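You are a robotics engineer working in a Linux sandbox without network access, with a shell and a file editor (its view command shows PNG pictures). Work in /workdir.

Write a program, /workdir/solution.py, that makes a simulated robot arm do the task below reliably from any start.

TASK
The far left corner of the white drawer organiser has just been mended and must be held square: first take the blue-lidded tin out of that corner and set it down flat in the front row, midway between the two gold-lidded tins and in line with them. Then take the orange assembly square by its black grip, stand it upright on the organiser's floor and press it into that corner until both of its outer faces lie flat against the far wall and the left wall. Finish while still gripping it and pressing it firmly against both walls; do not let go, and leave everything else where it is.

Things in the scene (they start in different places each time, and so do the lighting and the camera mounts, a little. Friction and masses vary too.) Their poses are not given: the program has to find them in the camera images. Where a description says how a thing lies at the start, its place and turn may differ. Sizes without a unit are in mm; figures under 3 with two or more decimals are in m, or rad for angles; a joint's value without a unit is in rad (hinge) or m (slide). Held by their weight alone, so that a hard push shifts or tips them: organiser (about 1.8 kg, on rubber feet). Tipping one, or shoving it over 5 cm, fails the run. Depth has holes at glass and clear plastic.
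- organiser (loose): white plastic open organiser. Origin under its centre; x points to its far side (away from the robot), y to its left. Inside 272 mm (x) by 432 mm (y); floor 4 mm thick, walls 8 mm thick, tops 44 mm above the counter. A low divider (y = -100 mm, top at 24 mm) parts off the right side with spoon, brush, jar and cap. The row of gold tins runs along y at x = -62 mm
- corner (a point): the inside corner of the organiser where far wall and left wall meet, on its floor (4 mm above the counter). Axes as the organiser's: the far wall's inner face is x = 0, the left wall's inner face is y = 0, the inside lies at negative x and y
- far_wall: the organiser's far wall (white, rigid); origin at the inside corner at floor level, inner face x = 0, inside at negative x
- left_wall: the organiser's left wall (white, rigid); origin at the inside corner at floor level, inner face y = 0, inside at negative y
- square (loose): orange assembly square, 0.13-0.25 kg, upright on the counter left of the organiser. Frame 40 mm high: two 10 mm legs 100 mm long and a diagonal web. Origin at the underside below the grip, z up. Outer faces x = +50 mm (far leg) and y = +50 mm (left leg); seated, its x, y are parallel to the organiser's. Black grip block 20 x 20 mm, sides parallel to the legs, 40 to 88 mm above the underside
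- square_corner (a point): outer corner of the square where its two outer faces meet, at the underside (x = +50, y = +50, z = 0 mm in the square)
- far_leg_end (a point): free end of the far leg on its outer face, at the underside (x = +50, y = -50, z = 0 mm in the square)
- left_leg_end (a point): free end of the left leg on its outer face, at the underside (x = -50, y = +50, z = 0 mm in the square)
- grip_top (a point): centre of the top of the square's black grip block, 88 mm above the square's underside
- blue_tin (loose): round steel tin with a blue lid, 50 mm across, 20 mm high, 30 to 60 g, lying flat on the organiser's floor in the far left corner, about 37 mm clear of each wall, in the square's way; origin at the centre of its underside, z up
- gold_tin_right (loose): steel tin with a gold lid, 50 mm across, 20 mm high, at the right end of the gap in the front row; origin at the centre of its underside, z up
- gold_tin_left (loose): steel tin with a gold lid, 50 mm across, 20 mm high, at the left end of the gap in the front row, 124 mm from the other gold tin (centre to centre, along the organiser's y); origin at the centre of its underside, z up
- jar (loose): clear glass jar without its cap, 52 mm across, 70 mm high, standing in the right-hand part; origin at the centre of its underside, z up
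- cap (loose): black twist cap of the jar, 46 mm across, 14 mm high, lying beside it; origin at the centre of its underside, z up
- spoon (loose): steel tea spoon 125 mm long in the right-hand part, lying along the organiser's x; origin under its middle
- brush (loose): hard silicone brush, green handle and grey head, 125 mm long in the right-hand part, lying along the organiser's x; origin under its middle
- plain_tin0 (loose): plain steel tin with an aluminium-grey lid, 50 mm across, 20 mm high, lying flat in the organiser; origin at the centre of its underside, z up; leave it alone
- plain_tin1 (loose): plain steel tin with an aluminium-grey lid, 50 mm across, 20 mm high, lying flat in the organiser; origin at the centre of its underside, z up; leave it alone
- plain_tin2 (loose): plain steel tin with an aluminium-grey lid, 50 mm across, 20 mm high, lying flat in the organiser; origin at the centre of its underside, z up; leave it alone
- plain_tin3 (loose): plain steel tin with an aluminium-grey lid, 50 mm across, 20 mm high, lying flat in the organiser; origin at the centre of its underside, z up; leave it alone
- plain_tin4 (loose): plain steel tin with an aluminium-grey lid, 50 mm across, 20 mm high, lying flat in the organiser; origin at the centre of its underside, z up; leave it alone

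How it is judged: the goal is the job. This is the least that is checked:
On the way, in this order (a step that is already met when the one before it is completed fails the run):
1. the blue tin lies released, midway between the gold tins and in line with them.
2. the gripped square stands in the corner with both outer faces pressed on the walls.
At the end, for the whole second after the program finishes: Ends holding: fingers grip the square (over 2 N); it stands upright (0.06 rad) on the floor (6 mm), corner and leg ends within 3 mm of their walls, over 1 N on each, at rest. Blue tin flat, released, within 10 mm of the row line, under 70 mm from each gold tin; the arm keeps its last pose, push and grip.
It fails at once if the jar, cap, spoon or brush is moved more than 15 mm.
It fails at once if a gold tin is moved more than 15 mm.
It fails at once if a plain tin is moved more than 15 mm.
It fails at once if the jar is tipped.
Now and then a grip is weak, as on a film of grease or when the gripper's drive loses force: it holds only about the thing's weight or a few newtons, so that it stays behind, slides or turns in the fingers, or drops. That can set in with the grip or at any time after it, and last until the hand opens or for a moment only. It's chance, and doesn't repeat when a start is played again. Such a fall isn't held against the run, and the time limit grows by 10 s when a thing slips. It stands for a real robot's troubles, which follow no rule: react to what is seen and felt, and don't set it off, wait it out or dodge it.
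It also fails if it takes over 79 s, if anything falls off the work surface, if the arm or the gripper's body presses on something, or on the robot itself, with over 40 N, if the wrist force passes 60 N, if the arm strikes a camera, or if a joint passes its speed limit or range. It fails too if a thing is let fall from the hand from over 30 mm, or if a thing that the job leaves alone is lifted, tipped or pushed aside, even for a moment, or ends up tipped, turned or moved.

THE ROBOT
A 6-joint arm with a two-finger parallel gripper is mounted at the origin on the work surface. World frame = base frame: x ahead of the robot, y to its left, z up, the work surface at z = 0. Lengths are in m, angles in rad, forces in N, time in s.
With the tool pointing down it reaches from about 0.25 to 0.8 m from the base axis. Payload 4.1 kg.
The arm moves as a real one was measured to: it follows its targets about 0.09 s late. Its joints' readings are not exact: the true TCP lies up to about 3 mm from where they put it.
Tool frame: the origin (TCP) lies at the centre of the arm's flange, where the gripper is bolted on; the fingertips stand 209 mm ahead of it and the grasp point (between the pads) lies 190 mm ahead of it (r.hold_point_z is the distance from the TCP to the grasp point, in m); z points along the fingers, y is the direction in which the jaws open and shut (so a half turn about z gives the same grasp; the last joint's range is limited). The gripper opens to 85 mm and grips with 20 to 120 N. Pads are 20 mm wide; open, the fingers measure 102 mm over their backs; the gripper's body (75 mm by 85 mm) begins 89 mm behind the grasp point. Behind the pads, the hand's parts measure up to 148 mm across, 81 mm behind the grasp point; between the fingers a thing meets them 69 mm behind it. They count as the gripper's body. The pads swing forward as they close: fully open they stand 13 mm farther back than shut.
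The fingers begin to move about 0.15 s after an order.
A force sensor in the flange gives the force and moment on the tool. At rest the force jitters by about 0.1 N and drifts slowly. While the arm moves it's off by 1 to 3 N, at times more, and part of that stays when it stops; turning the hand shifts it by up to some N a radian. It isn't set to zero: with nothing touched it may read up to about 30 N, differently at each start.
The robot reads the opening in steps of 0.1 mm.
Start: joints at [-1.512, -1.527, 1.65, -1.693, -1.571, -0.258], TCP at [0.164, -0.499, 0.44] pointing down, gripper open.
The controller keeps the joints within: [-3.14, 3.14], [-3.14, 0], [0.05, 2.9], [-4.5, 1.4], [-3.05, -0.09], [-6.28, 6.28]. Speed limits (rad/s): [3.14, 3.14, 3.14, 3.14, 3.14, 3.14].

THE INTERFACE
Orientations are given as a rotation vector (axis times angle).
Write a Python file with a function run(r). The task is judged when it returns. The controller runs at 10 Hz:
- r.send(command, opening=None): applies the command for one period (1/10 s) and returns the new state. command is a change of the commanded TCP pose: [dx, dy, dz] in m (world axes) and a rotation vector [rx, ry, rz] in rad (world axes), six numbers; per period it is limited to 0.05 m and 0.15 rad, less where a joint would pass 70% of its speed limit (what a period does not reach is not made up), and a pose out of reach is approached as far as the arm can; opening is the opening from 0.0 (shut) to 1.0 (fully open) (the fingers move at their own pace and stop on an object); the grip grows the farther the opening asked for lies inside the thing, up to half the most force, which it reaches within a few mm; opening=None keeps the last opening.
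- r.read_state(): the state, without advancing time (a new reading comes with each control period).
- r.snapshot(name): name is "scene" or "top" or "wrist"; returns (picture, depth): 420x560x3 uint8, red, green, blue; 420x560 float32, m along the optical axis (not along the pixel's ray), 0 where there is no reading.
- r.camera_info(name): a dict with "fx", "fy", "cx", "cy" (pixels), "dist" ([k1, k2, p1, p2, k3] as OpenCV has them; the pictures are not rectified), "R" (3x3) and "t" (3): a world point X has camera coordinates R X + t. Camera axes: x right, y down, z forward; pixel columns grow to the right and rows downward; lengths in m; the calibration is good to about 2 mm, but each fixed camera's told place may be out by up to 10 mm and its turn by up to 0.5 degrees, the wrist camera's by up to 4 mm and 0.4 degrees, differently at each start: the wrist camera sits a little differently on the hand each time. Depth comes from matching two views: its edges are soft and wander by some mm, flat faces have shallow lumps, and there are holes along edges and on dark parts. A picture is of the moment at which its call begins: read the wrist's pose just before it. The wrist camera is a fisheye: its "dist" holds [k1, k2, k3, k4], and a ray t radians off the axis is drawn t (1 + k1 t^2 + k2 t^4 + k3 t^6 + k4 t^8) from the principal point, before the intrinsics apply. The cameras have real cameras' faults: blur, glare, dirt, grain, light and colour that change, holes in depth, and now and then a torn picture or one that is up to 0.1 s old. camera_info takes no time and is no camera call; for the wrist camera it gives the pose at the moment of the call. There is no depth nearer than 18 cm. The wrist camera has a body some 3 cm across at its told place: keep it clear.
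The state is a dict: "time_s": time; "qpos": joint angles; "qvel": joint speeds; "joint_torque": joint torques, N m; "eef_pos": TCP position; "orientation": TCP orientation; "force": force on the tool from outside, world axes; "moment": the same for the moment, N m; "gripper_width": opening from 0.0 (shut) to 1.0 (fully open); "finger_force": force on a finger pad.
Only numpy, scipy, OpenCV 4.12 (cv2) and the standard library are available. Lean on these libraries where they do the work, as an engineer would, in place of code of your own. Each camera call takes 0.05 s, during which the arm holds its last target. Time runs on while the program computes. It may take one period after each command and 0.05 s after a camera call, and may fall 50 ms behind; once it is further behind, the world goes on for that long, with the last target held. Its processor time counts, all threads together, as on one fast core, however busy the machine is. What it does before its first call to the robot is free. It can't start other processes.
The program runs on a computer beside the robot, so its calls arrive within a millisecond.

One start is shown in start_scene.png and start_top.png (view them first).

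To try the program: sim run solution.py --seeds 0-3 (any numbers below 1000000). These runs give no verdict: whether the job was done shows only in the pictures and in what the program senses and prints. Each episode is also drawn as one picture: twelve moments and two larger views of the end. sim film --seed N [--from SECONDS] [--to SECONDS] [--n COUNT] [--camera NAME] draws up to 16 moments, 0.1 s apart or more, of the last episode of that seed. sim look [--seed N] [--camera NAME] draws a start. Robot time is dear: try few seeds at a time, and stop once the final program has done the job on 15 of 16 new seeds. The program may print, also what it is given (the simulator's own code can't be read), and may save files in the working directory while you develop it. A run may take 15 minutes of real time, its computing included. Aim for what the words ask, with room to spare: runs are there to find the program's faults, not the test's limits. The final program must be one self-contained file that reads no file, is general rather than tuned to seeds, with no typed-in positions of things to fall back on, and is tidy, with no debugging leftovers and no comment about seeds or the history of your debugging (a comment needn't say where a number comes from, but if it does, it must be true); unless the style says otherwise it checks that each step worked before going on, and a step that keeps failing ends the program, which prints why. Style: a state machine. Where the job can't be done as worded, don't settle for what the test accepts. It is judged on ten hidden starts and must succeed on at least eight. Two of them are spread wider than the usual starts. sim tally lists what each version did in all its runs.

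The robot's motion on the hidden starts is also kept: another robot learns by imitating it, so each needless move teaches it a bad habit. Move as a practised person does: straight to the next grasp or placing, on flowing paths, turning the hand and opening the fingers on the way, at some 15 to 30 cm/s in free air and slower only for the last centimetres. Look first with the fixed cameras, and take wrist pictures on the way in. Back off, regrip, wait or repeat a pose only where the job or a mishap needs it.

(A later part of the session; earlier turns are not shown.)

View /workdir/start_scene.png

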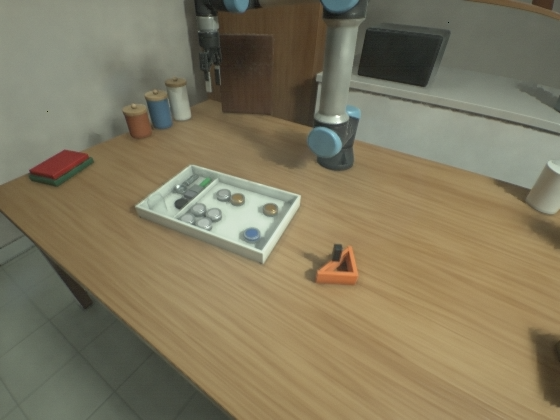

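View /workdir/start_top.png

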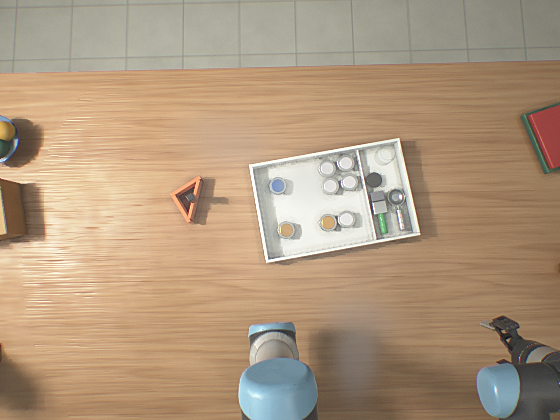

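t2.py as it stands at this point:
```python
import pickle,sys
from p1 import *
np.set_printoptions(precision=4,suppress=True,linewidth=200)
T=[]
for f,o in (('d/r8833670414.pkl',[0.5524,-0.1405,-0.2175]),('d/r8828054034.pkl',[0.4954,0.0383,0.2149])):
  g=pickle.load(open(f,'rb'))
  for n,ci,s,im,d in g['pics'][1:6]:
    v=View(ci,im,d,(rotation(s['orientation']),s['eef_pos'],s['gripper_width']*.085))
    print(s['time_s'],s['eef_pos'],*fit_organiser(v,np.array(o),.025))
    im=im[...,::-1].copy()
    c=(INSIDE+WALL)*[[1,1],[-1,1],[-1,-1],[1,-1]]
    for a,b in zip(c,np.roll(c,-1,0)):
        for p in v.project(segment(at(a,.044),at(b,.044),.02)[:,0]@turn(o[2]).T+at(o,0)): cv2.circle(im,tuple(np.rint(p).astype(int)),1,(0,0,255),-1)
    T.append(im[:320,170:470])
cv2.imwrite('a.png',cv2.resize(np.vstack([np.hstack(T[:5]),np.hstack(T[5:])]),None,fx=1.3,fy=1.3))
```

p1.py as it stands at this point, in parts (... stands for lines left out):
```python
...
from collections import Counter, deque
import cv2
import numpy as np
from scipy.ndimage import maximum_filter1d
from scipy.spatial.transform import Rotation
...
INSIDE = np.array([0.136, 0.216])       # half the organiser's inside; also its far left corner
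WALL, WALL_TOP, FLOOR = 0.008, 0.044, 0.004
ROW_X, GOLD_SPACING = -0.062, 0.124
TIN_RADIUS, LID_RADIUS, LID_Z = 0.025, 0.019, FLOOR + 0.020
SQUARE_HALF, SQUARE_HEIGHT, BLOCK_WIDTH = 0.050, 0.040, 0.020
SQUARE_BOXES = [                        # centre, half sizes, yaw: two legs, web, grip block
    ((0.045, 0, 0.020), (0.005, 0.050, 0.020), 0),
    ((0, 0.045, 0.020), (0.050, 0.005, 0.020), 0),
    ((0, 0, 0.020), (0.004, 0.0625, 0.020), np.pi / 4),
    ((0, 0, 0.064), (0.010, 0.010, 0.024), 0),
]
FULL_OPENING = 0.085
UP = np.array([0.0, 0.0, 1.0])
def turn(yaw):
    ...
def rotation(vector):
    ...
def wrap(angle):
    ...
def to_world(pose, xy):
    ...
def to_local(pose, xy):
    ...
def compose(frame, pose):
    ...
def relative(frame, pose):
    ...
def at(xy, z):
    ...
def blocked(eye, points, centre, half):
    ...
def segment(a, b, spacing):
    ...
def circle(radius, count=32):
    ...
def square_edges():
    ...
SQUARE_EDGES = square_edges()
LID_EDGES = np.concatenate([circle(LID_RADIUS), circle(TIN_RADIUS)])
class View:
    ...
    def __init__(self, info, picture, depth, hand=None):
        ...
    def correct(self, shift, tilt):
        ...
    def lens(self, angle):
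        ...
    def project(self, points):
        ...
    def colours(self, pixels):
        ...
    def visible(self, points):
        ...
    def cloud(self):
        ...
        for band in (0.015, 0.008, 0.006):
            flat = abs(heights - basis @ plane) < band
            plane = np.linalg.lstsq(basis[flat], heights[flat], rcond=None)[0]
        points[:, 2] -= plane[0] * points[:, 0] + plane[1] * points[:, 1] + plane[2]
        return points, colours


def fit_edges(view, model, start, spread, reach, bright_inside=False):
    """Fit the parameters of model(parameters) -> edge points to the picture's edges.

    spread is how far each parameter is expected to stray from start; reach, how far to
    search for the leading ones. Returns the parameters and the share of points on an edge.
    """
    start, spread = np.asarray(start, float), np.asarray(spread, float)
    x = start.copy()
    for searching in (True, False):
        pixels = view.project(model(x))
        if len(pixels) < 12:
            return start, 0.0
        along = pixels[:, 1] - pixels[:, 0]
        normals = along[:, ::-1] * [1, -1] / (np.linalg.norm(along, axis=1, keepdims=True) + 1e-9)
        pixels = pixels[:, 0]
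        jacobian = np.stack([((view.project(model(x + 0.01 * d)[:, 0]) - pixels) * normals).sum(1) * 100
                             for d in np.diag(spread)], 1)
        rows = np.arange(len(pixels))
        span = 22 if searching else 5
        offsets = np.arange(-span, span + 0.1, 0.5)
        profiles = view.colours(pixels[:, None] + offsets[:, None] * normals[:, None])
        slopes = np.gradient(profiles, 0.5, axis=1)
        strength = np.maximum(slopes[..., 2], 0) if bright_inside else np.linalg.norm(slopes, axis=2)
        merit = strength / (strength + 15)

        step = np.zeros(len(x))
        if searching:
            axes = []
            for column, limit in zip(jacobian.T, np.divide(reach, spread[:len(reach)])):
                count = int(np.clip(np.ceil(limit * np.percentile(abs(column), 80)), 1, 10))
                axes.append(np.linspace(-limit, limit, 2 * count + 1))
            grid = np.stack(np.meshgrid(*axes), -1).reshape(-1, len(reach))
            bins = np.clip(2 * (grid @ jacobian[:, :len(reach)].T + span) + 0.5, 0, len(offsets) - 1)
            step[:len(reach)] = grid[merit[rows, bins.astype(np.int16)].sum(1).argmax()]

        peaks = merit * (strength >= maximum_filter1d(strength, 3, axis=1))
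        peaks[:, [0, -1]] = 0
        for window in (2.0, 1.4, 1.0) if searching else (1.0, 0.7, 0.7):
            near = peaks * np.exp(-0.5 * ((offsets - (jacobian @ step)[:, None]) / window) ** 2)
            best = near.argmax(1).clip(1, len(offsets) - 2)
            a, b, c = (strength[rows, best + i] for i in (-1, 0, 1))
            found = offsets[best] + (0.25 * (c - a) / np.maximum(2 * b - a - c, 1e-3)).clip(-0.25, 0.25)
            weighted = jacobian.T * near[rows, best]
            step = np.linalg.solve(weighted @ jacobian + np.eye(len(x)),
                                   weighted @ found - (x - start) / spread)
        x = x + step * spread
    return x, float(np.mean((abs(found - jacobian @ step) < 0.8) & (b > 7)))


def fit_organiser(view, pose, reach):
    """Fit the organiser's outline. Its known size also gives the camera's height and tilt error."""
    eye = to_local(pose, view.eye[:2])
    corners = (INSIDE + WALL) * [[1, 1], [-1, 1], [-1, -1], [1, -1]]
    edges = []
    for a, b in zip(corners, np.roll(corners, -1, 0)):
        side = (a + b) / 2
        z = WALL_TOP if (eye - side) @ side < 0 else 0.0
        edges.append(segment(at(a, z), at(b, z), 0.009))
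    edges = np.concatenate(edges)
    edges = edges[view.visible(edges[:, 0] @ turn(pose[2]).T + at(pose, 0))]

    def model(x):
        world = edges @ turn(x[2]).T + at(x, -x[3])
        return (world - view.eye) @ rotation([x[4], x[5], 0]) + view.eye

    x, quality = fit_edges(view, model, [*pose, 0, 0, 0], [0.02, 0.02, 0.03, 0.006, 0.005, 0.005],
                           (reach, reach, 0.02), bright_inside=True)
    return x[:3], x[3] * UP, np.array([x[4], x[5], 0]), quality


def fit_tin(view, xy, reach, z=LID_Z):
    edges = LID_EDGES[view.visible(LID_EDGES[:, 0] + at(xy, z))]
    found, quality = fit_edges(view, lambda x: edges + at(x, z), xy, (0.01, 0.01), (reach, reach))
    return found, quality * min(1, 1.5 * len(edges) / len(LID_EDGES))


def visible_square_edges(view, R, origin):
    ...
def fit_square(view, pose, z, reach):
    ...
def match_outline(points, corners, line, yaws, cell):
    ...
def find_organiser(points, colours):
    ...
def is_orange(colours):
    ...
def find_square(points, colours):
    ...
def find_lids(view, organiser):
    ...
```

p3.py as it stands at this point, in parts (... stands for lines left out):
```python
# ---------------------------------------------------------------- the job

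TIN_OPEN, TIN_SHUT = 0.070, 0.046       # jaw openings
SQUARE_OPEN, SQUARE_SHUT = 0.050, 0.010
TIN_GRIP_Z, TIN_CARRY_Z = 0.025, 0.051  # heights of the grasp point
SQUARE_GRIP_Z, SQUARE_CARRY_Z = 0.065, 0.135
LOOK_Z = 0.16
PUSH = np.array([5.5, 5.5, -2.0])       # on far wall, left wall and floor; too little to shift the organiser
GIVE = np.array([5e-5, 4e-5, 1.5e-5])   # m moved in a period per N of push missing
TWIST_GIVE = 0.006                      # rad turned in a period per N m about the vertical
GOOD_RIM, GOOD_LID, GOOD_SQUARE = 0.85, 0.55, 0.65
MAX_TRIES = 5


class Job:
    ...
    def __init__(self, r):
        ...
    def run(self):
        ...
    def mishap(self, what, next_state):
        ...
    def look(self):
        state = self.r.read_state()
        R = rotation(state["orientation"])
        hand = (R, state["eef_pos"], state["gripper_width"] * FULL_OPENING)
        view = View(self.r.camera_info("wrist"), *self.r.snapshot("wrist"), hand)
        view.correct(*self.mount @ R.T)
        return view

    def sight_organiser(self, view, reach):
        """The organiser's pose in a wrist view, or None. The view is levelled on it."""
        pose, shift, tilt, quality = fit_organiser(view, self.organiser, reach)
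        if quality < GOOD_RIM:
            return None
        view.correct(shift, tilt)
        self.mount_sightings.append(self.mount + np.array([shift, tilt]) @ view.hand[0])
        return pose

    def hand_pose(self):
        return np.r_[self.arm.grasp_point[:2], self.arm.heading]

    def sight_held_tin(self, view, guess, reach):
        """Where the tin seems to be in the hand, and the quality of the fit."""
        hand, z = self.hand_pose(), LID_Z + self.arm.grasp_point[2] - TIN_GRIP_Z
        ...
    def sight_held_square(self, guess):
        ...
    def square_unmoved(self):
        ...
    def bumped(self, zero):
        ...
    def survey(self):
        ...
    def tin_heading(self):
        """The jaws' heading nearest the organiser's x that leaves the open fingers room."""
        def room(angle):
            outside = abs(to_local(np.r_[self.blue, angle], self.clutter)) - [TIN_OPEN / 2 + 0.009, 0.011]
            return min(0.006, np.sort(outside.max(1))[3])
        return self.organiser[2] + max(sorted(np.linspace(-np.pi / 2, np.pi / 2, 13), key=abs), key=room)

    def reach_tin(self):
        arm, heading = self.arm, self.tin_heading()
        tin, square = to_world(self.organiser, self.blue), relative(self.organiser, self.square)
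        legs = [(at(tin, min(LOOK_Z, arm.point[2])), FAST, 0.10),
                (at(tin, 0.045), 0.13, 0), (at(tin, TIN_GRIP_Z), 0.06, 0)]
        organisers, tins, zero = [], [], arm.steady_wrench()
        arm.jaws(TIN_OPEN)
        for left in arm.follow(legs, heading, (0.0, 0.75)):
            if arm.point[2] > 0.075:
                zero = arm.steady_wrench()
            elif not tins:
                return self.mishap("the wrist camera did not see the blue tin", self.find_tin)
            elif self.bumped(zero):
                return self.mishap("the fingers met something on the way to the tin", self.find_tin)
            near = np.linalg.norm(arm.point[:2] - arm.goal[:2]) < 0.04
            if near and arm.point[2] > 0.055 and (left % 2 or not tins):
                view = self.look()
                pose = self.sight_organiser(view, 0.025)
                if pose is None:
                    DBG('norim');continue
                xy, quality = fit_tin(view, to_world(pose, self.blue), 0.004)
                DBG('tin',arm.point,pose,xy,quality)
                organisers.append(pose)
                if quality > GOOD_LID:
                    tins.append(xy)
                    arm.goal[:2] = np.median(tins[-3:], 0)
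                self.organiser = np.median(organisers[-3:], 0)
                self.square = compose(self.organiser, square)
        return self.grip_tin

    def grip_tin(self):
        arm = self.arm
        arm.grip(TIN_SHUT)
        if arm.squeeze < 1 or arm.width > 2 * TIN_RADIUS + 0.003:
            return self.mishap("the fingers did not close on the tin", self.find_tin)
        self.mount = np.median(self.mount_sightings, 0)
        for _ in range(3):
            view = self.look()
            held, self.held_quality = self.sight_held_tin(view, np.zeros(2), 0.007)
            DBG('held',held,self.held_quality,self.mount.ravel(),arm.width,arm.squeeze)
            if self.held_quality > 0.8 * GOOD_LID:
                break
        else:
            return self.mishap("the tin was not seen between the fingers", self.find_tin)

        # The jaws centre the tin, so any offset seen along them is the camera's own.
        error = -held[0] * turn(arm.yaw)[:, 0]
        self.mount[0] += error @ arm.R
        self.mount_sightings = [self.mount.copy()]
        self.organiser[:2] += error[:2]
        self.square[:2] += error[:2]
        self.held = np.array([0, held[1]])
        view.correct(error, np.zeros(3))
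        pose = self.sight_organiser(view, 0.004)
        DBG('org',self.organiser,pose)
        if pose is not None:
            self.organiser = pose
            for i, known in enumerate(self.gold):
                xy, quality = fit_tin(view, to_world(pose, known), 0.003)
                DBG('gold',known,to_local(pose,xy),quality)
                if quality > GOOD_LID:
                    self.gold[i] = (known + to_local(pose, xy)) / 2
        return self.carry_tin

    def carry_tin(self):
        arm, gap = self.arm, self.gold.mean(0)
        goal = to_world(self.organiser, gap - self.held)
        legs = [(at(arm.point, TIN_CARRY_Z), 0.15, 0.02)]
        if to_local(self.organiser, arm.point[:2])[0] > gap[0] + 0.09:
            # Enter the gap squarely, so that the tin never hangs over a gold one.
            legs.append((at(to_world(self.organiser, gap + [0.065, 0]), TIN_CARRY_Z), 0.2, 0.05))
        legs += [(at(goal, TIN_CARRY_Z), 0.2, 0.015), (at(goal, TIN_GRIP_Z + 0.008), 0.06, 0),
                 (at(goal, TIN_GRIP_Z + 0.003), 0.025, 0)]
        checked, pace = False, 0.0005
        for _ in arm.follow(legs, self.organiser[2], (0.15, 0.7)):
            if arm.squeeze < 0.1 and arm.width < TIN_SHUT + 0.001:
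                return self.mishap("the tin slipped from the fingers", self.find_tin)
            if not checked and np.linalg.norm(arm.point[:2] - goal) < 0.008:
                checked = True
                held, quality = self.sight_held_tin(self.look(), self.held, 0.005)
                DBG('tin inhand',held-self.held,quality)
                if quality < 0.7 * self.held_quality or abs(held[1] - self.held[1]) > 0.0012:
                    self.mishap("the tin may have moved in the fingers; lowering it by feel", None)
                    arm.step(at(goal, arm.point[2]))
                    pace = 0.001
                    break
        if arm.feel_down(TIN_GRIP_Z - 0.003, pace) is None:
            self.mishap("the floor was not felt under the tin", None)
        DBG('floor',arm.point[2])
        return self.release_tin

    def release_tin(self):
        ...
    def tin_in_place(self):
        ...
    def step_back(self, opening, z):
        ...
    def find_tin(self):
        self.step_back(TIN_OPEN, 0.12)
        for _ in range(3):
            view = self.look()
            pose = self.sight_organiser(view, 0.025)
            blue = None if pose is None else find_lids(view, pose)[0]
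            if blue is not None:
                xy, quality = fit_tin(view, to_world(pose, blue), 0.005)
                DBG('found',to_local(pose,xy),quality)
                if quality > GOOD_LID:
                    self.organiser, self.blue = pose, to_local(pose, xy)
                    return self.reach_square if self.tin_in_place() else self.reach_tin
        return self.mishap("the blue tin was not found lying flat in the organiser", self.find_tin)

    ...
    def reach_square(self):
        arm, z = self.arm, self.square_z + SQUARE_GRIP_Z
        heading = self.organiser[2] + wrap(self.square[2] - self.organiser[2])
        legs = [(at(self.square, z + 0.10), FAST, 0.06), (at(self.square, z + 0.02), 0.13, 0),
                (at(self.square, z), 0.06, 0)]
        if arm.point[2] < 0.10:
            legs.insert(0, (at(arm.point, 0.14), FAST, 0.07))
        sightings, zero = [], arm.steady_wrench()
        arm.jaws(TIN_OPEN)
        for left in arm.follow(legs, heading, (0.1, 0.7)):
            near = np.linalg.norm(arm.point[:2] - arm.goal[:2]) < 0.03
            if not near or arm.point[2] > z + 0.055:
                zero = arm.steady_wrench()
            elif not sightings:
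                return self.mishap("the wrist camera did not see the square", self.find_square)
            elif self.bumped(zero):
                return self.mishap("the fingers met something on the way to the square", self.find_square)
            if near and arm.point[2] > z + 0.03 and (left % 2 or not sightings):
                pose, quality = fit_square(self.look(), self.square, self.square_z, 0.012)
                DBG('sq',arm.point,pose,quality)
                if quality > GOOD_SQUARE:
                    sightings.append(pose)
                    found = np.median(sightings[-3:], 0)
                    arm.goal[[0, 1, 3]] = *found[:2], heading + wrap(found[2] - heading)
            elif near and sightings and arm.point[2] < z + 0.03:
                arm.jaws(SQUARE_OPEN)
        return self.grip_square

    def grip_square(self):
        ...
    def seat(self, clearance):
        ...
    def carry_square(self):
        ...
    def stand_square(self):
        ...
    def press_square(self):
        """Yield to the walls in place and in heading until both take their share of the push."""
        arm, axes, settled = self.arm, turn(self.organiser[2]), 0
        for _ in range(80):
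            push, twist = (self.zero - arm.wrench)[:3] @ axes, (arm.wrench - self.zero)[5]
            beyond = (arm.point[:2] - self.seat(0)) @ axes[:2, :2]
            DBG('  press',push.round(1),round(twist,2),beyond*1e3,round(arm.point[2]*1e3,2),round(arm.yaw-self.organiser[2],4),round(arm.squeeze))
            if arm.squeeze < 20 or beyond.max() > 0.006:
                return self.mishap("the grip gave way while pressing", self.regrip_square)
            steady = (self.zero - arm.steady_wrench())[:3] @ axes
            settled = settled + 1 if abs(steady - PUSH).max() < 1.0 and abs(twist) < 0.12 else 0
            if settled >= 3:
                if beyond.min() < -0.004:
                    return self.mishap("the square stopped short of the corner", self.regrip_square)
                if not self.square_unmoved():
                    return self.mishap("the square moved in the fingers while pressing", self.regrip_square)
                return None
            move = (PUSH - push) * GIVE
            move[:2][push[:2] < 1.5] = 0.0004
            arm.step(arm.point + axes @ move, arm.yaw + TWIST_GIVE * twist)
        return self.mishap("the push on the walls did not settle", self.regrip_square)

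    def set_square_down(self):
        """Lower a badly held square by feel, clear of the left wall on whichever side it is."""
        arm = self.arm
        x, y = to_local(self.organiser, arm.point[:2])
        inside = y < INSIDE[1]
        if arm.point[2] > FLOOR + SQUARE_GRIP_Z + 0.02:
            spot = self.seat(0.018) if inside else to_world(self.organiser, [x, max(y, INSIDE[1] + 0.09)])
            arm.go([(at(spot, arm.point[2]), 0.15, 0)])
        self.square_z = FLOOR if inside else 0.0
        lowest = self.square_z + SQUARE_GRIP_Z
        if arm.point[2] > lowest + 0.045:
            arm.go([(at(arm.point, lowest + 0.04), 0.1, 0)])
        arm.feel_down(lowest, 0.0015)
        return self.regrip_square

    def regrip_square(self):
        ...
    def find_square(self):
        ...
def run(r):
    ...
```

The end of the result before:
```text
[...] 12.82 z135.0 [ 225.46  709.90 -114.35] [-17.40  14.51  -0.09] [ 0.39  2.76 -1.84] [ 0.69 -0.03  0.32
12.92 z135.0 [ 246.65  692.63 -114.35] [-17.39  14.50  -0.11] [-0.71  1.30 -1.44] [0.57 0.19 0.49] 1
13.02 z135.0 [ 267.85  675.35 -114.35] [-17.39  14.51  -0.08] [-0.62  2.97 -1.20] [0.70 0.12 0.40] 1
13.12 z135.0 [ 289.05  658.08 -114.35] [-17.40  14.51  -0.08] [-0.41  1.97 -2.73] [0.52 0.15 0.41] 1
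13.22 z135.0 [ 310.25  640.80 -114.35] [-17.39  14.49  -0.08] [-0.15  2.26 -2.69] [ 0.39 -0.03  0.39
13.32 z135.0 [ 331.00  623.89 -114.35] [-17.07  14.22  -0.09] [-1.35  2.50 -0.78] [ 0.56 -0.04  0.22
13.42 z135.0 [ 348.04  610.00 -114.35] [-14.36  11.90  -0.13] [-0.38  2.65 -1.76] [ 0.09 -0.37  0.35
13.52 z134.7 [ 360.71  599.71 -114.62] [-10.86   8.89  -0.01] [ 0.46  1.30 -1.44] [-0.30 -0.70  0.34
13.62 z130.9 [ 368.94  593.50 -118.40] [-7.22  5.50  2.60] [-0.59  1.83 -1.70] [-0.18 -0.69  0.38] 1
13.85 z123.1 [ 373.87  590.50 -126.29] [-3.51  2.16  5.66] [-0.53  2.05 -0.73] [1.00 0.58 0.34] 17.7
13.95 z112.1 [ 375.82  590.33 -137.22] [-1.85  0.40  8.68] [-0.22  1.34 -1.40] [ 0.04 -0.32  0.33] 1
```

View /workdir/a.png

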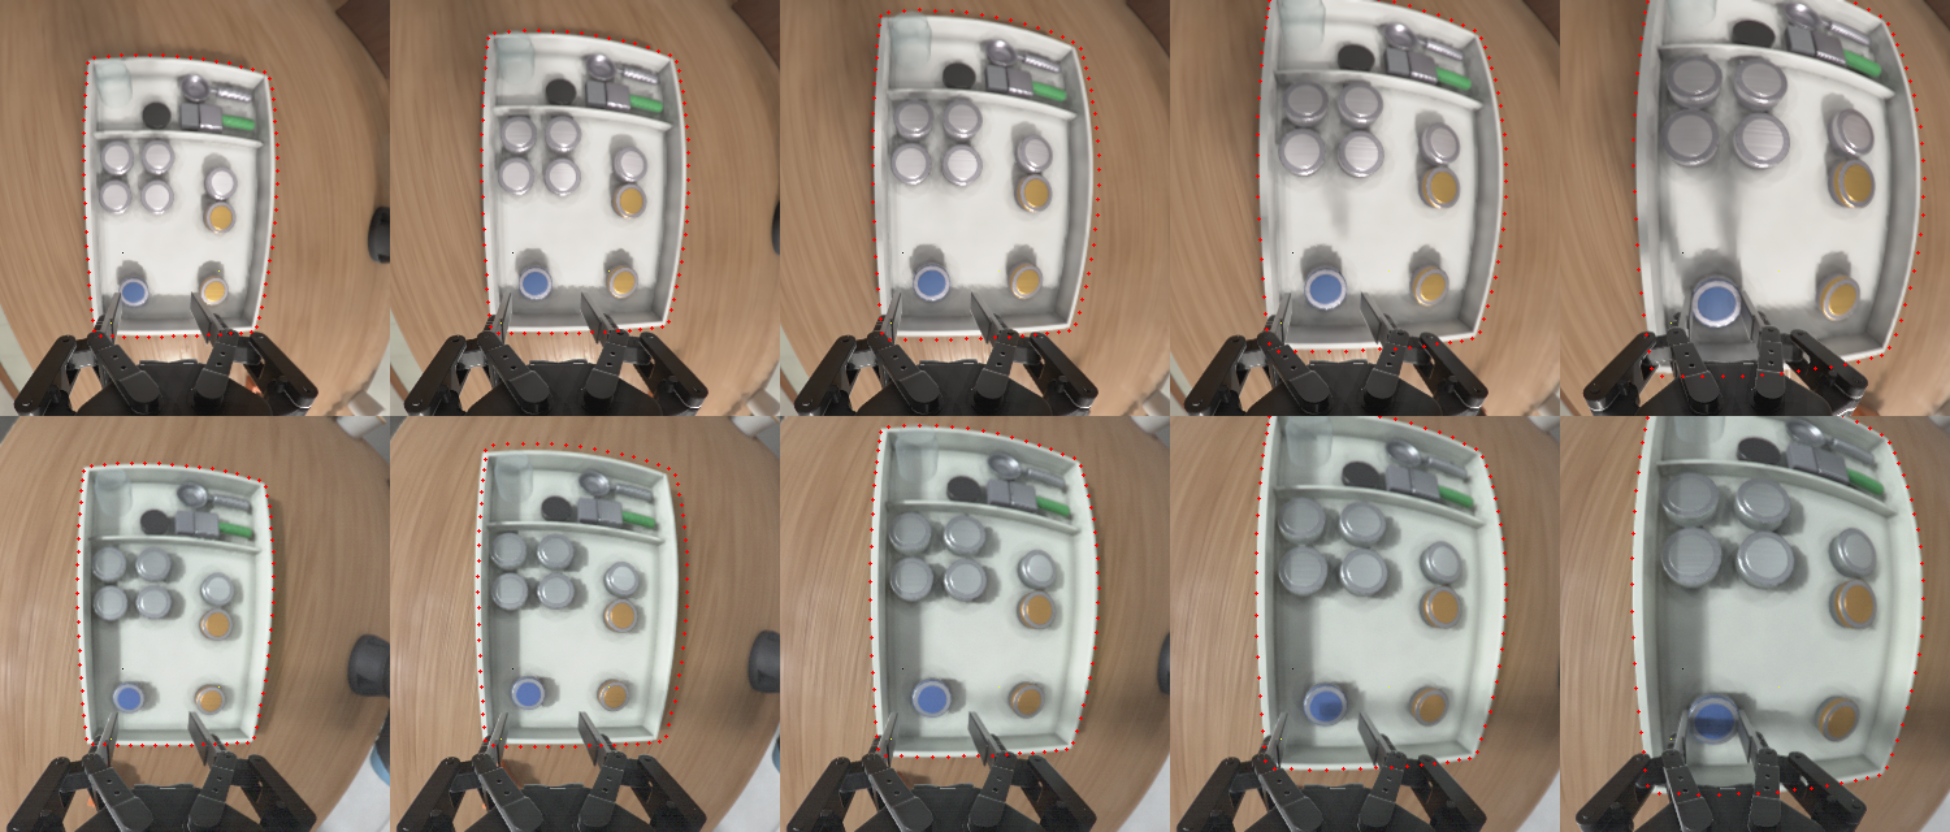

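```bash
cd /workdir; cat > ed.py <<'E'
def sub(f,*pairs):
    s=open(f).read()
    for a,b in zip(pairs[::2],pairs[1::2]):
        assert s.count(a)==1,(s.count(a),a)
        s=s.replace(a,b)
    open(f,'w').write(s)
def between(f,a,b,new):
    s=open(f).read();i=s.index(a);j=s.index(b,i);open(f,'w').write(s[:i]+new+s[j:])
E
python3 - <<'E'
from ed import *
sub('p1.py',"reach, bright_inside=False):","reach, white_on_wood=False):",
"bright_inside=True)","white_on_wood=True)","(reach, reach, 0.02), white","(reach, reach, 0.02, 0.016), white",
"[0.02, 0.02, 0.03, 0.006, 0.005, 0.005]","[0.02, 0.02, 0.03, 0.01, 0.005, 0.005]",
"        strength = np.maximum(slopes[..., 2], 0) if bright_inside else np.linalg.norm(slopes, axis=2)\n",
'''        if white_on_wood:               # colour tells the outline from shading; brightness places it best
            strength = np.maximum(slopes[..., 2] - (0.8 * slopes[..., 0] if searching else 0), 0)
        else:
            strength = np.linalg.norm(slopes, axis=2)
''',
'''            bins = np.clip(2 * (grid @ jacobian[:, :len(reach)].T + span) + 0.5, 0, len(offsets) - 1)
            step[:len(reach)] = grid[merit[rows, bins.astype(np.int16)].sum(1).argmax()]
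''','''            bins = np.full(len(rows), 2 * span, np.int16)
            for axis, column in zip(axes, jacobian.T):
                bins = bins[..., None, :] + np.rint(2 * np.outer(axis, column)).astype(np.int16)
            scores = merit.astype(np.float32)[rows, bins.clip(0, len(offsets) - 1)].sum(-1)
            step[:len(axes)] = [axis[i] for axis, i in zip(axes, np.unravel_index(scores.argmax(), scores.shape))]
''',"            grid = np.stack(np.meshgrid(*axes), -1).reshape(-1, len(reach))\n","",
"np.percentile(abs(column), 80)), 1, 10))","np.percentile(abs(column), 80)), 1, 8))",
"return found, quality * min(1, 1.5 * len(edges) / len(LID_EDGES))","return found, quality * min(1, len(edges) / 28)")
between('p3.py',"    def sight_organiser(","    def hand_pose(",'''    def sight_organiser(self, view):
        """The organiser's pose in a wrist view, or None. The view is levelled on it."""
        pose, shift, tilt, quality = fit_organiser(view, self.organiser, 0.025)
        DBG('rim',pose,shift[2],tilt,quality)
        if quality < GOOD_RIM:
            return None
        view.correct(shift, tilt)
        self.mount_sightings.append(self.mount + np.array([shift, tilt]) @ view.hand[0])
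        return pose

''')
between('p3.py',"    def reach_tin(","    def carry_tin(",'''    def reach_tin(self):
        arm, tin = self.arm, to_world(self.organiser, self.blue)
        legs = [(at(tin, min(LOOK_Z, arm.point[2])), FAST, 0.10),
                (at(tin, 0.045), 0.13, 0), (at(tin, TIN_GRIP_Z), 0.06, 0)]
        aimed, zero = False, arm.steady_wrench()
        arm.jaws(TIN_OPEN)
        for left in arm.follow(legs, self.tin_heading(), (0.0, 0.75)):
            if arm.point[2] > 0.065:
                zero = arm.steady_wrench()
            elif not aimed:
                return self.mishap("the wrist camera did not see the blue tin", self.find_tin)
            elif self.bumped(zero):
                return self.mishap("the fingers met something on the way to the tin", self.find_tin)
            away = np.linalg.norm(arm.point[:2] - arm.goal[:2])
            if away < 0.04 and arm.point[2] > 0.065 and (left % 2 or (away < 0.01 and not aimed)):
                if self.sight_tins():
                    arm.goal[:2] = to_world(self.organiser, self.blue)
                    aimed = away < 0.01
            if left == 1:
                arm.jaws(TIN_SHUT)      # the fingers start late enough for the arm to arrive first
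        return self.grip_tin

    def sight_tins(self):
        """Refine the organiser and its tins from a wrist picture. True if the blue one was seen."""
        view = self.look()
        pose = self.sight_organiser(view)
        if pose is None:
            return False
        self.square = compose(pose, relative(self.organiser, self.square))
        self.organiser = pose
        for known in self.gold:
            xy, quality = fit_tin(view, to_world(pose, known), 0.003)
            if quality > GOOD_LID:
                known += (to_local(pose, xy) - known) / 2
        xy, quality = fit_tin(view, to_world(pose, self.blue), 0.004)
        DBG('tin',self.arm.point,xy,quality)
        if quality > GOOD_LID:
            self.blue = to_local(pose, xy)
        return quality > GOOD_LID

    def grip_tin(self):
        arm = self.arm
        arm.grip(TIN_SHUT)
        if arm.width > 2 * TIN_RADIUS + 0.003 or self.tin_lost():
            return self.mishap("the fingers did not close on the tin", self.find_tin)
        self.mount = np.median(self.mount_sightings, 0)
        for _ in range(3):
            view = self.look()
            _, shift, _, quality = fit_organiser(view, self.organiser, 0.004)
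            if quality > GOOD_RIM:      # a picture at rest gives the camera's height best
                self.mount[0] += shift @ arm.R
                view.correct(shift, np.zeros(3))
            held, self.held_quality = self.sight_held_tin(view, np.zeros(2), 0.007)
            DBG('held',held,self.held_quality,shift[2],quality,self.mount.ravel(),arm.width,arm.squeeze)
            if self.held_quality > GOOD_LID:
                break
        else:
            return self.mishap("the tin was not seen between the fingers", self.find_tin)

        # The jaws centre the tin, so any offset seen along them is the camera's own.
        error = -held[0] * turn(arm.yaw)[:, 0]
        self.mount[0] += error @ arm.R
        self.mount_sightings = [self.mount.copy()]
        self.organiser[:2] += error[:2]
        self.square[:2] += error[:2]
        self.held = np.array([0, held[1]])
        return self.carry_tin

    def tin_lost(self):
        return self.arm.squeeze < 0.1 and self.arm.width < TIN_SHUT + 0.001

''')
sub('p3.py',"            if arm.squeeze < 0.1 and arm.width < TIN_SHUT + 0.001:","            if self.tin_lost():",
"self.sight_organiser(view, 0.025)","self.sight_organiser(view)",
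'''            elif near and sightings and arm.point[2] < z + 0.03:
                arm.jaws(SQUARE_OPEN)
''','''            if sightings and arm.point[2] < z + 0.04:
                arm.jaws(SQUARE_OPEN if left > 1 else SQUARE_SHUT)
''',"arm.point[2] > z + 0.03 and (left","arm.point[2] > z + 0.025 and (left",
"arm.feel_down(lowest, 0.0015)","arm.feel_down(lowest, 0.0012)",
'''            move = (PUSH - push) * GIVE
            move[:2][push[:2] < 1.5] = 0.0004
''','''            # Lean only lightly on the wall met first, or its friction would pass for the other wall.
            wanted = np.minimum(PUSH, np.r_[np.maximum(push[1::-1], 0) + 2.0, 0])
            move = (wanted - push) * GIVE
            move[:2][push[:2] < np.minimum(wanted[:2] - 0.7, 2.6)] = 0.0004
''',"settled = settled + 1 if abs(steady - PUSH).max() < 1.0 and","settled = settled + 1 if (abs(steady - PUSH) < [0.6, 0.6, 1.5]).all() and",
"[5e-5, 4e-5, 1.5e-5]","[5e-5, 5e-5, 2e-5]","[5.5, 5.5, -2.0]","[5.5, 5.5, -1.5]")
E
sed -i 's/g\[.pics.\]\[1:6\]/g["pics"][1:6]/' t2.py; time python3 t2.py; cat p1.py p2.py p3.py rec.py > dev.py; sim run dev.py --seeds 4-7
```

```text
3.0167 [ 0.6224 -0.0391  0.3458] [ 0.553  -0.1401 -0.2168] [0.    0.    0.005] [0.0004 0.0006 0.    ] 1.0
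3.2667 [ 0.6464 -0.0182  0.3174] [ 0.5524 -0.1405 -0.2174] [0.     0.     0.0049] [0.0003 0.0016 0.    ] 0.9918032786885246
3.5167 [ 0.6575 -0.0094  0.2855] [ 0.5533 -0.1399 -0.2176] [0.     0.     0.0101] [-0.0001  0.0007  0.    ] 0.9917355371900827
3.7667 [ 0.6605 -0.0068  0.2566] [ 0.5523 -0.1409 -0.2182] [0.     0.     0.0054] [0.0005 0.0001 0.    ] 1.0
4.8167 [ 0.6608 -0.0067  0.2153] [ 0.5523 -0.1406 -0.2182] [0.    0.    0.005] [ 0.0025 -0.0003  0.    ] 1.0
3.375 [0.5033 0.1728 0.3441] [0.4954 0.0399 0.217 ] [0.    0.    0.001] [-0.0002  0.0016  0.    ] 1.0
3.625 [0.5226 0.1932 0.3159] [0.5021 0.0423 0.2159] [0.    0.    0.012] [-0.0004  0.0017  0.    ] 1.0
3.875 [0.5325 0.1998 0.2843] [0.4953 0.0381 0.2149] [0.     0.     0.0014] [-0.0012  0.0005  0.    ] 1.0
4.125 [0.5351 0.2018 0.2558] [0.4954 0.0377 0.2146] [0.     0.     0.0015] [-0.0008 -0.0002  0.    ] 1.0
5.175 [0.5354 0.2018 0.2152] [0.4955 0.0371 0.2143] [0.     0.     0.0014] [0.0018 0.0005 0.    ] 1.0
seed 4: ran (19.5 s, 1.6 s of it while the program computed)
  peaks (forces smoothed over 0.04 s; joint_speed as a share of its limit): {'wrist_N': 10.25, 'joint_speed': 0.31}
  printed:
    top [ 0.5471 -0.138  -0.2177] 1.0 [ 0.3969  0.3343 -0.0439] 0.8866 [0.076 0.154] [-0.064  0.03  -0.064  0.154]
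    rim [ 0.553  -0.1402 -0.2168] 0.0051 [0.0006 0.0007 0.    ] 1.0
    tin [ 0.6326 -0.0268  0.1458] [ 0.6615 -0.0065] 0.9722
    rim [ 0.5524 -0.1405 -0.2172] 0.0049 [0.0005 0.0015 0.    ] 0.9836
    tin [ 0.653  -0.0128  0.1143] [ 0.6602 -0.0068] 0.9531
    rim [ 0.552  -0.1413 -0.2178] 0.005 [0.0006 0.0016 0.    ] 1.0
    tin [ 0.657  -0.0095  0.0983] [ 0.66   -0.0066] 0.9375
    rim [ 0.5521 -0.1409 -0.2184] 0.0052 [0.0012 0.0009 0.    ] 1.0
    tin [ 0.659  -0.0075  0.0832] [ 0.6601 -0.0062] 0.9508
    held [0.0012 0.0003] 0.8929 -0.0002 1.0 [ 0.     -0.     -0.0048 -0.0014 -0.0004  0.    ] 0.0468 39.203
    tin inhand [-0.0004 -0.0002] 0.8214
    floor 0.025
    placed [-0.0001  0.0002] 0.8621
    sq [0.4057 0.3159 0.1504] [ 0.4009  0.3286 -0.0496] 0.8966
    sq [0.4014 0.3278 0.123 ] [ 0.4004  0.3285 -0.0488] 0.8431
    sq [0.4007 0.3287 0.0958] [ 0.4002  0.3287 -0.0496] 0.8475
    sq held [ 0.0001 -0.0001 -0.003 ] 0.8868 0.0177 60.7297
    inhand [-0.0001 -0.0001  0.0014] 0.8774 0.8868
    inhand [-0.0001 -0.0002  0.001 ] 0.8679 0.8868
    inhand [-0.0003 -0.0003  0.0026] 0.8679 0.8868
    floor 0.069
      press [ 2.7  0.5 -6.9] 0.03 [-3. -3.] 69.0 0.0 61
      press [ 2.7  1.4 -8.5] 0.04 [-3.0076 -2.6   ] 69.11 0.0002 61
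      press [ 0.5  1.2 -6. ] 0.01 [-2.9712 -2.2   ] 69.25 0.0004 61
      press [ 0.4  1.3 -4.9] -0.01 [-2.5712 -1.8   ] 69.34 0.0005 61
      press [ 0.6  1.1 -4.7] 0.0 [-2.1712 -1.4   ] 69.41 0.0004 61
      press [ 0.6  1.1 -4. ] 0.0 [-1.7712 -1.    ] 69.47 0.0004 61
      press [ 0.9  1.4 -3.5] 0.01 [-1.3712 -0.6   ] 69.52 0.0004 61
      press [ 1.2  0.8 -3.2] 0.02 [-0.9712 -0.2   ] 69.56 0.0005 60
      press [ 1.   0.8 -2.7] 0.01 [-0.5712  0.2   ] 69.59 0.0006 60
      press [ 2.4  1.4 -3.6] -0.04 [-0.1712  0.6   ] 69.62 0.0006 61
      press [ 5.3  3.  -5.3] -0.19 [0.2288 1.    ] 69.66 0.0004 61
      press [ 7.5  4.9 -6.4] -0.12 [0.2112 1.1263] 69.74 -0.0008 61
      press [ 6.3  5.3 -4.7] -0.06 [0.112  1.1586] 69.83 -0.0015 61
      press [ 4.9  5.6 -3.5] -0.04 [0.0707 1.1699] 69.9 -0.0019 61
      press [ 4.9  4.9 -2.9] -0.03 [0.0993 1.1671] 69.94 -0.0021 60
      press [ 5.1  5.1 -2.8] -0.01 [0.1294 1.1955] 69.97 -0.0023 60
      press [ 5.2  5.1 -2.5] -0.02 [0.1497 1.2138] 70.0 -0.0023 60
      press [ 5.4  5.3 -2.8] -0.01 [0.1655 1.2329] 70.02 -0.0024 60
      press [ 5.4  5.6 -2.6] 0.0 [0.1699 1.2434] 70.04 -0.0025 60
    inhand [-0.0001 -0.0002 -0.0013] 0.8962 0.8868
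    Done: the tin is in the row and the square is held in the corner.
    /workdir/d/r9017377494.pkl
seed 5: ran (17.87 s, 1.22 s of it while the program computed)
  peaks (forces smoothed over 0.04 s; joint_speed as a share of its limit): {'wrist_N': 13.36, 'joint_speed': 0.4}
  printed:
    top [ 0.4942 -0.0749 -0.114 ] 1.0 [ 0.501   0.2776 -0.5226] 0.8801 [0.07  0.158] [-0.062  0.038 -0.062  0.162]
    rim [ 0.4954 -0.0776 -0.121 ] 0.0035 [ 0.0013 -0.0005  0.    ] 1.0
    tin [0.5642 0.0495 0.1433] [0.5836 0.0704] 0.96
    rim [ 0.4948 -0.0776 -0.122 ] 0.0034 [0.0012 0.0001 0.    ] 1.0
    tin [0.5779 0.064  0.112 ] [0.5834 0.0706] 0.9219
    rim [ 0.4945 -0.0774 -0.1224] 0.0034 [ 0.0019 -0.0001  0.    ] 1.0
    tin [0.5825 0.0697 0.0816] [0.583 0.071] 0.9062
    held [0.0006 0.0004] 0.7143 -0.0002 1.0 [-0.     -0.     -0.0032 -0.0002 -0.0014  0.    ] 0.0468 39.2235
    tin inhand [ 0.0001 -0.0009] 0.6786
    floor 0.025
    placed [-0.0003  0.0003] 0.9643
    sq [0.4996 0.2582 0.1505] [ 0.5016  0.2745 -0.54  ] 0.9464
    sq [0.5017 0.2729 0.1239] [ 0.5009  0.2748 -0.5332] 0.7981
    sq [0.5014 0.2746 0.0963] [ 0.5009  0.275  -0.5356] 0.8508
    sq held [ 0.0001  0.0001 -0.0051] 0.9151 0.0177 60.971
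    inhand [-0.0002 -0.0001  0.0026] 0.9057 0.9151
    inhand [-0.0001 -0.0002  0.0051] 0.8868 0.9151
    inhand [-0.0002 -0.0003  0.0056] 0.8868 0.9151
    floor 0.069
      press [ 2.8  0.3 -7.9] 0.01 [-3. -3.] 69.0 0.0 61
      press [ 2.9  1.1 -9.7] 0.02 [-3.0294 -2.6   ] 69.13 0.0 61
      press [ 0.9  1.5 -6.9] 0.01 [-3.018 -2.2  ] 69.29 0.0002 61
      press [ 1.3  1.2 -4.9] -0.01 [-2.618 -1.8  ] 69.4 0.0002 61
      press [ 1.6  1.3 -4.6] 0.02 [-2.218 -1.4  ] 69.47 0.0001 61
      press [ 1.2  0.8 -3.9] 0.01 [-1.818 -1.   ] 69.53 0.0002 61
      press [ 0.8  0.8 -2.8] 0.01 [-1.418 -0.6  ] 69.58 0.0003 61
      press [ 1.4  0.9 -2.7] 0.01 [-1.018 -0.2  ] 69.61 0.0004 61
      press [ 0.9 -0.  -2.1] 0.02 [-0.618  0.2  ] 69.63 0.0004 61
      press [ 0.8  0.6 -2.6] -0.01 [-0.218  0.6  ] 69.64 0.0005 61
      press [ 4.7  3.3 -5.5] -0.01 [0.182 1.   ] 69.66 0.0005 61
      press [ 7.7  5.  -6.3] 0.0 [0.214  1.1099] 69.74 0.0004 61
      press [ 6.3  5.3 -5. ] 0.03 [0.1027 1.1334] 69.84 0.0004 61
      press [ 5.4  5.1 -3.6] -0.0 [0.0627 1.1457] 69.91 0.0006 61
      press [ 4.5  5.  -2.6] 0.0 [0.0656 1.1669] 69.95 0.0006 61
      press [ 4.9  5.6 -2.4] 0.01 [0.1154 1.1905] 69.97 0.0006 61
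      press [ 5.5  5.5 -2.8] 0.01 [0.1433 1.1866] 69.99 0.0007 61
      press [ 5.1  5.4 -2.4] 0.0 [0.1451 1.1863] 70.02 0.0008 61
    inhand [-0.0001 -0.0003  0.0051] 0.8585 0.9151
    Done: the tin is in the row and the square is held in the corner.
    /workdir/d/r9017023782.pkl
seed 6: ran (17.92 s, 0.82 s of it while the program computed)
  peaks (forces smoothed over 0.04 s; joint_speed as a share of its limit): {'wrist_N': 10.47, 'joint_speed': 0.28}
  printed:
    top [ 0.5316 -0.1109 -0.0578] 1.0 [0.4634 0.3576 0.1766] 0.8519 [0.076 0.152] [-0.062  0.038 -0.062  0.162]
    rim [ 0.5348 -0.1069 -0.0708] -0.0013 [0.0006 0.0016 0.    ] 1.0
    tin [0.595  0.0103 0.1461] [0.6209 0.0366] 0.9048
    rim [ 0.5344 -0.1073 -0.0719] -0.0011 [-0.      0.0017  0.    ] 1.0
    tin [0.6132 0.0287 0.1146] [0.6204 0.0368] 0.9688
    rim [ 0.536  -0.1069 -0.0736] 0.0032 [0.0007 0.0017 0.    ] 1.0
    tin [0.6172 0.0331 0.0986] [0.6221 0.0383] 0.9688
    rim [ 0.5341 -0.1078 -0.0728] -0.0008 [0.001  0.0009 0.    ] 1.0
    tin [0.6201 0.0363 0.0834] [0.6202 0.0373] 0.9688
    held [-0.0003 -0.0001] 0.8214 -0.0005 1.0 [-0.      0.      0.0014 -0.0017 -0.0006  0.    ] 0.0468 39.2088
    tin inhand [0.0002 0.0001] 0.8214
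    floor 0.025
    placed [0.0004 0.0004] 0.9688
    sq [0.4735 0.3443 0.1511] [0.4711 0.3677 0.1576] 0.7056
    sq [0.4716 0.3644 0.1239] [0.471  0.3612 0.1604] 0.6597
    sq [0.4712 0.3649 0.0964] [0.4704 0.3618 0.1644] 0.6049
    sq held [ 0.0003 -0.0031  0.0055] 0.8148 0.0176 60.7158
    inhand [-0.0001 -0.     -0.0047] 0.7463 0.8148
    inhand [ 0.0001 -0.0002 -0.0093] 0.7313 0.8148
    inhand [ 0.0003  0.0002 -0.018 ] 0.7388 0.8148
    floor 0.0695
      press [ 0.5  0.  -2.8] -0.0 [-3. -3.] 69.5 0.0 61
      press [ 1.2  0.7 -4.2] 0.01 [-2.6 -2.6] 69.53 -0.0 61
      press [ 0.7  0.5 -3.5] 0.01 [-2.2 -2.2] 69.58 0.0 61
      press [ 0.3  0.4 -3.3] -0.01 [-1.8 -1.8] 69.62 0.0001 61
      press [ 0.5  0.3 -2.7] -0.02 [-1.4 -1.4] 69.66 0.0 61
      press [ 0.6  0.3 -2.3] -0.02 [-1. -1.] 69.68 -0.0001 60
      press [ 0.1  0.5 -2.3] 0.01 [-0.6 -0.6] 69.7 -0.0002 60
      press [ 1.3  0.1 -2.8] -0.07 [-0.2 -0.2] 69.71 -0.0001 61
      press [ 5.   2.5 -4.3] -0.17 [0.2 0.2] 69.74 -0.0006 61
      press [ 6.9  3.3 -5.7] -0.14 [0.1796 0.6   ] 69.8 -0.0016 61
      press [ 6.3  5.7 -4.2] -0.06 [0.0988 0.7121] 69.88 -0.0024 61
      press [ 5.3  5.8 -3.3] -0.03 [0.0583 0.7032] 69.93 -0.0027 61
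      press [ 4.7  5.6 -2.6] -0.02 [0.0692 0.6899] 69.97 -0.003 61
      press [ 5.2  5.6 -2.7] -0.02 [0.107  0.6871] 69.99 -0.0031 61
      press [ 5.3  5.6 -2.7] -0.01 [0.1229 0.6818] 70.01 -0.0032 61
      press [ 5.1  5.5 -2.5] -0.0 [0.1322 0.6757] 70.04 -0.0032 61
    inhand [ 0.0003 -0.0004 -0.0118] 0.791 0.8148
    Done: the tin is in the row and the square is held in the corner.
    /workdir/d/r9021882454.pkl
seed 7: ran (18.65 s, 1.15 s of it while the program computed)
  peaks (forces smoothed over 0.04 s; joint_speed as a share of its limit): {'wrist_N': 11.87, 'joint_speed': 0.29}
  printed:
    top [ 0.537  -0.1335 -0.133 ] 1.0 [0.4659 0.3063 0.0135] 0.9067 [0.076 0.154] [-0.064  0.012 -0.064  0.136]
    rim [ 0.5427 -0.127  -0.1436] 0.0045 [-0.0009  0.0002  0.    ] 1.0
    tin [ 0.6123 -0.0148  0.1449] [0.6405 0.0134] 1.0
    rim [ 0.5379 -0.1318 -0.1442] 0.0008 [-0.0011  0.0004  0.    ] 1.0
    tin [0.6323 0.0052 0.1134] [0.6351 0.0081] 0.9062
    rim [ 0.5375 -0.1325 -0.1451] 0.001 [-0.0003  0.0002  0.    ] 1.0
    tin [0.6341 0.007  0.0976] [0.6348 0.0085] 0.9219
    rim [ 0.5376 -0.1324 -0.1456] 0.0008 [-0.0006  0.0002  0.    ] 1.0
    tin [0.6349 0.0083 0.0826] [0.6348 0.0085] 0.9062
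    held [0.0026 0.0004] 0.8571 -0.0004 1.0 [ 0.     -0.     -0.0005 -0.0002  0.0007 -0.    ] 0.0468 39.2162
    tin inhand [-0.0001 -0.0001] 0.7857
    floor 0.025
    placed [0.0001 0.0001] 0.9
    sq [0.4701 0.2919 0.1505] [ 0.469   0.307  -0.0025] 0.8
    sq [0.4692 0.3057 0.1232] [ 0.4686  0.3073 -0.0049] 0.7615
    sq [0.4689 0.3072 0.0959] [ 0.4683  0.3076 -0.0025] 0.7766
    sq held [-0.0002 -0.0002 -0.004 ] 0.8148 0.0177 61.0032
    inhand [-0.0001 -0.0003  0.0048] 0.787 0.8148
    inhand [ 0.     -0.0007  0.0046] 0.8889 0.8148
    inhand [-0.0002 -0.0005  0.0044] 0.8704 0.8148
    floor 0.0695
      press [ 1.2 -0.1 -3.4] -0.0 [-3. -3.] 69.5 0.0 61
      press [ 2.2  0.8 -5.2] 0.01 [-2.6 -2.6] 69.54 -0.0 61
      press [ 0.6  1.7 -3.8] 0.01 [-2.5701 -2.2   ] 69.61 0.0 61
      press [ 0.9  0.8 -3.1] -0.01 [-2.1701 -1.8   ] 69.66 0.0001 61
      press [ 1.   0.6 -3.2] 0.02 [-1.7701 -1.4   ] 69.69 0.0001 61
      press [ 0.8  0.4 -3.1] -0.02 [-1.3701 -1.    ] 69.72 0.0002 61
      press [ 1.3  0.8 -2.8] -0.01 [-0.9701 -0.6   ] 69.76 0.0 61
      press [ 0.7  0.5 -2.1] -0.0 [-0.5701 -0.2   ] 69.78 -0.0 61
      press [ 1.1  0.4 -2. ] 0.0 [-0.1701  0.2   ] 69.79 -0.0001 61
      press [ 3.7  2.4 -3.8] -0.11 [0.2299 0.6   ] 69.8 -0.0 61
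      press [ 6.5  5.1 -5.1] -0.09 [0.2656 1.    ] 69.85 -0.0007 61
      press [ 6.3  6.3 -4.3] -0.04 [0.2154 1.0204] 69.92 -0.0012 61
      press [ 5.2  6.2 -3.2] -0.01 [0.1753 0.9815] 69.98 -0.0015 61
      press [ 5.1  5.8 -2.9] -0.01 [0.1897 0.9458] 70.01 -0.0015 61
      press [ 4.7  5.9 -2.7] -0.0 [0.2112 0.9327] 70.04 -0.0016 61
      press [ 4.9  6.3 -2.8] -0.0 [0.251  0.9147] 70.07 -0.0016 61
      press [ 5.2  6.  -2.3] -0.01 [0.2818 0.8749] 70.09 -0.0016 61
      press [ 5.2  5.7 -2.3] -0.02 [0.2989 0.8492] 70.11 -0.0017 61
      press [ 5.2  5.5 -2.3] -0.01 [0.3119 0.8389] 70.12 -0.0018 61
    inhand [-0.0001 -0.0007  0.0069] 0.9074 0.8148
    Done: the tin is in the row and the square is held in the corner.
    /workdir/d/r9020041827.pkl
seed 4 drawn, picture: /workdir/pics/film_14_4.png
seed 5 drawn, picture: /workdir/pics/film_14_5.png
seed 6 drawn, picture: /workdir/pics/film_14_6.png
seed 7 drawn, picture: /workdir/pics/film_14_7.png
4 run

real	0m5.059s
user	0m1.651s
sys	0m2.850s
```

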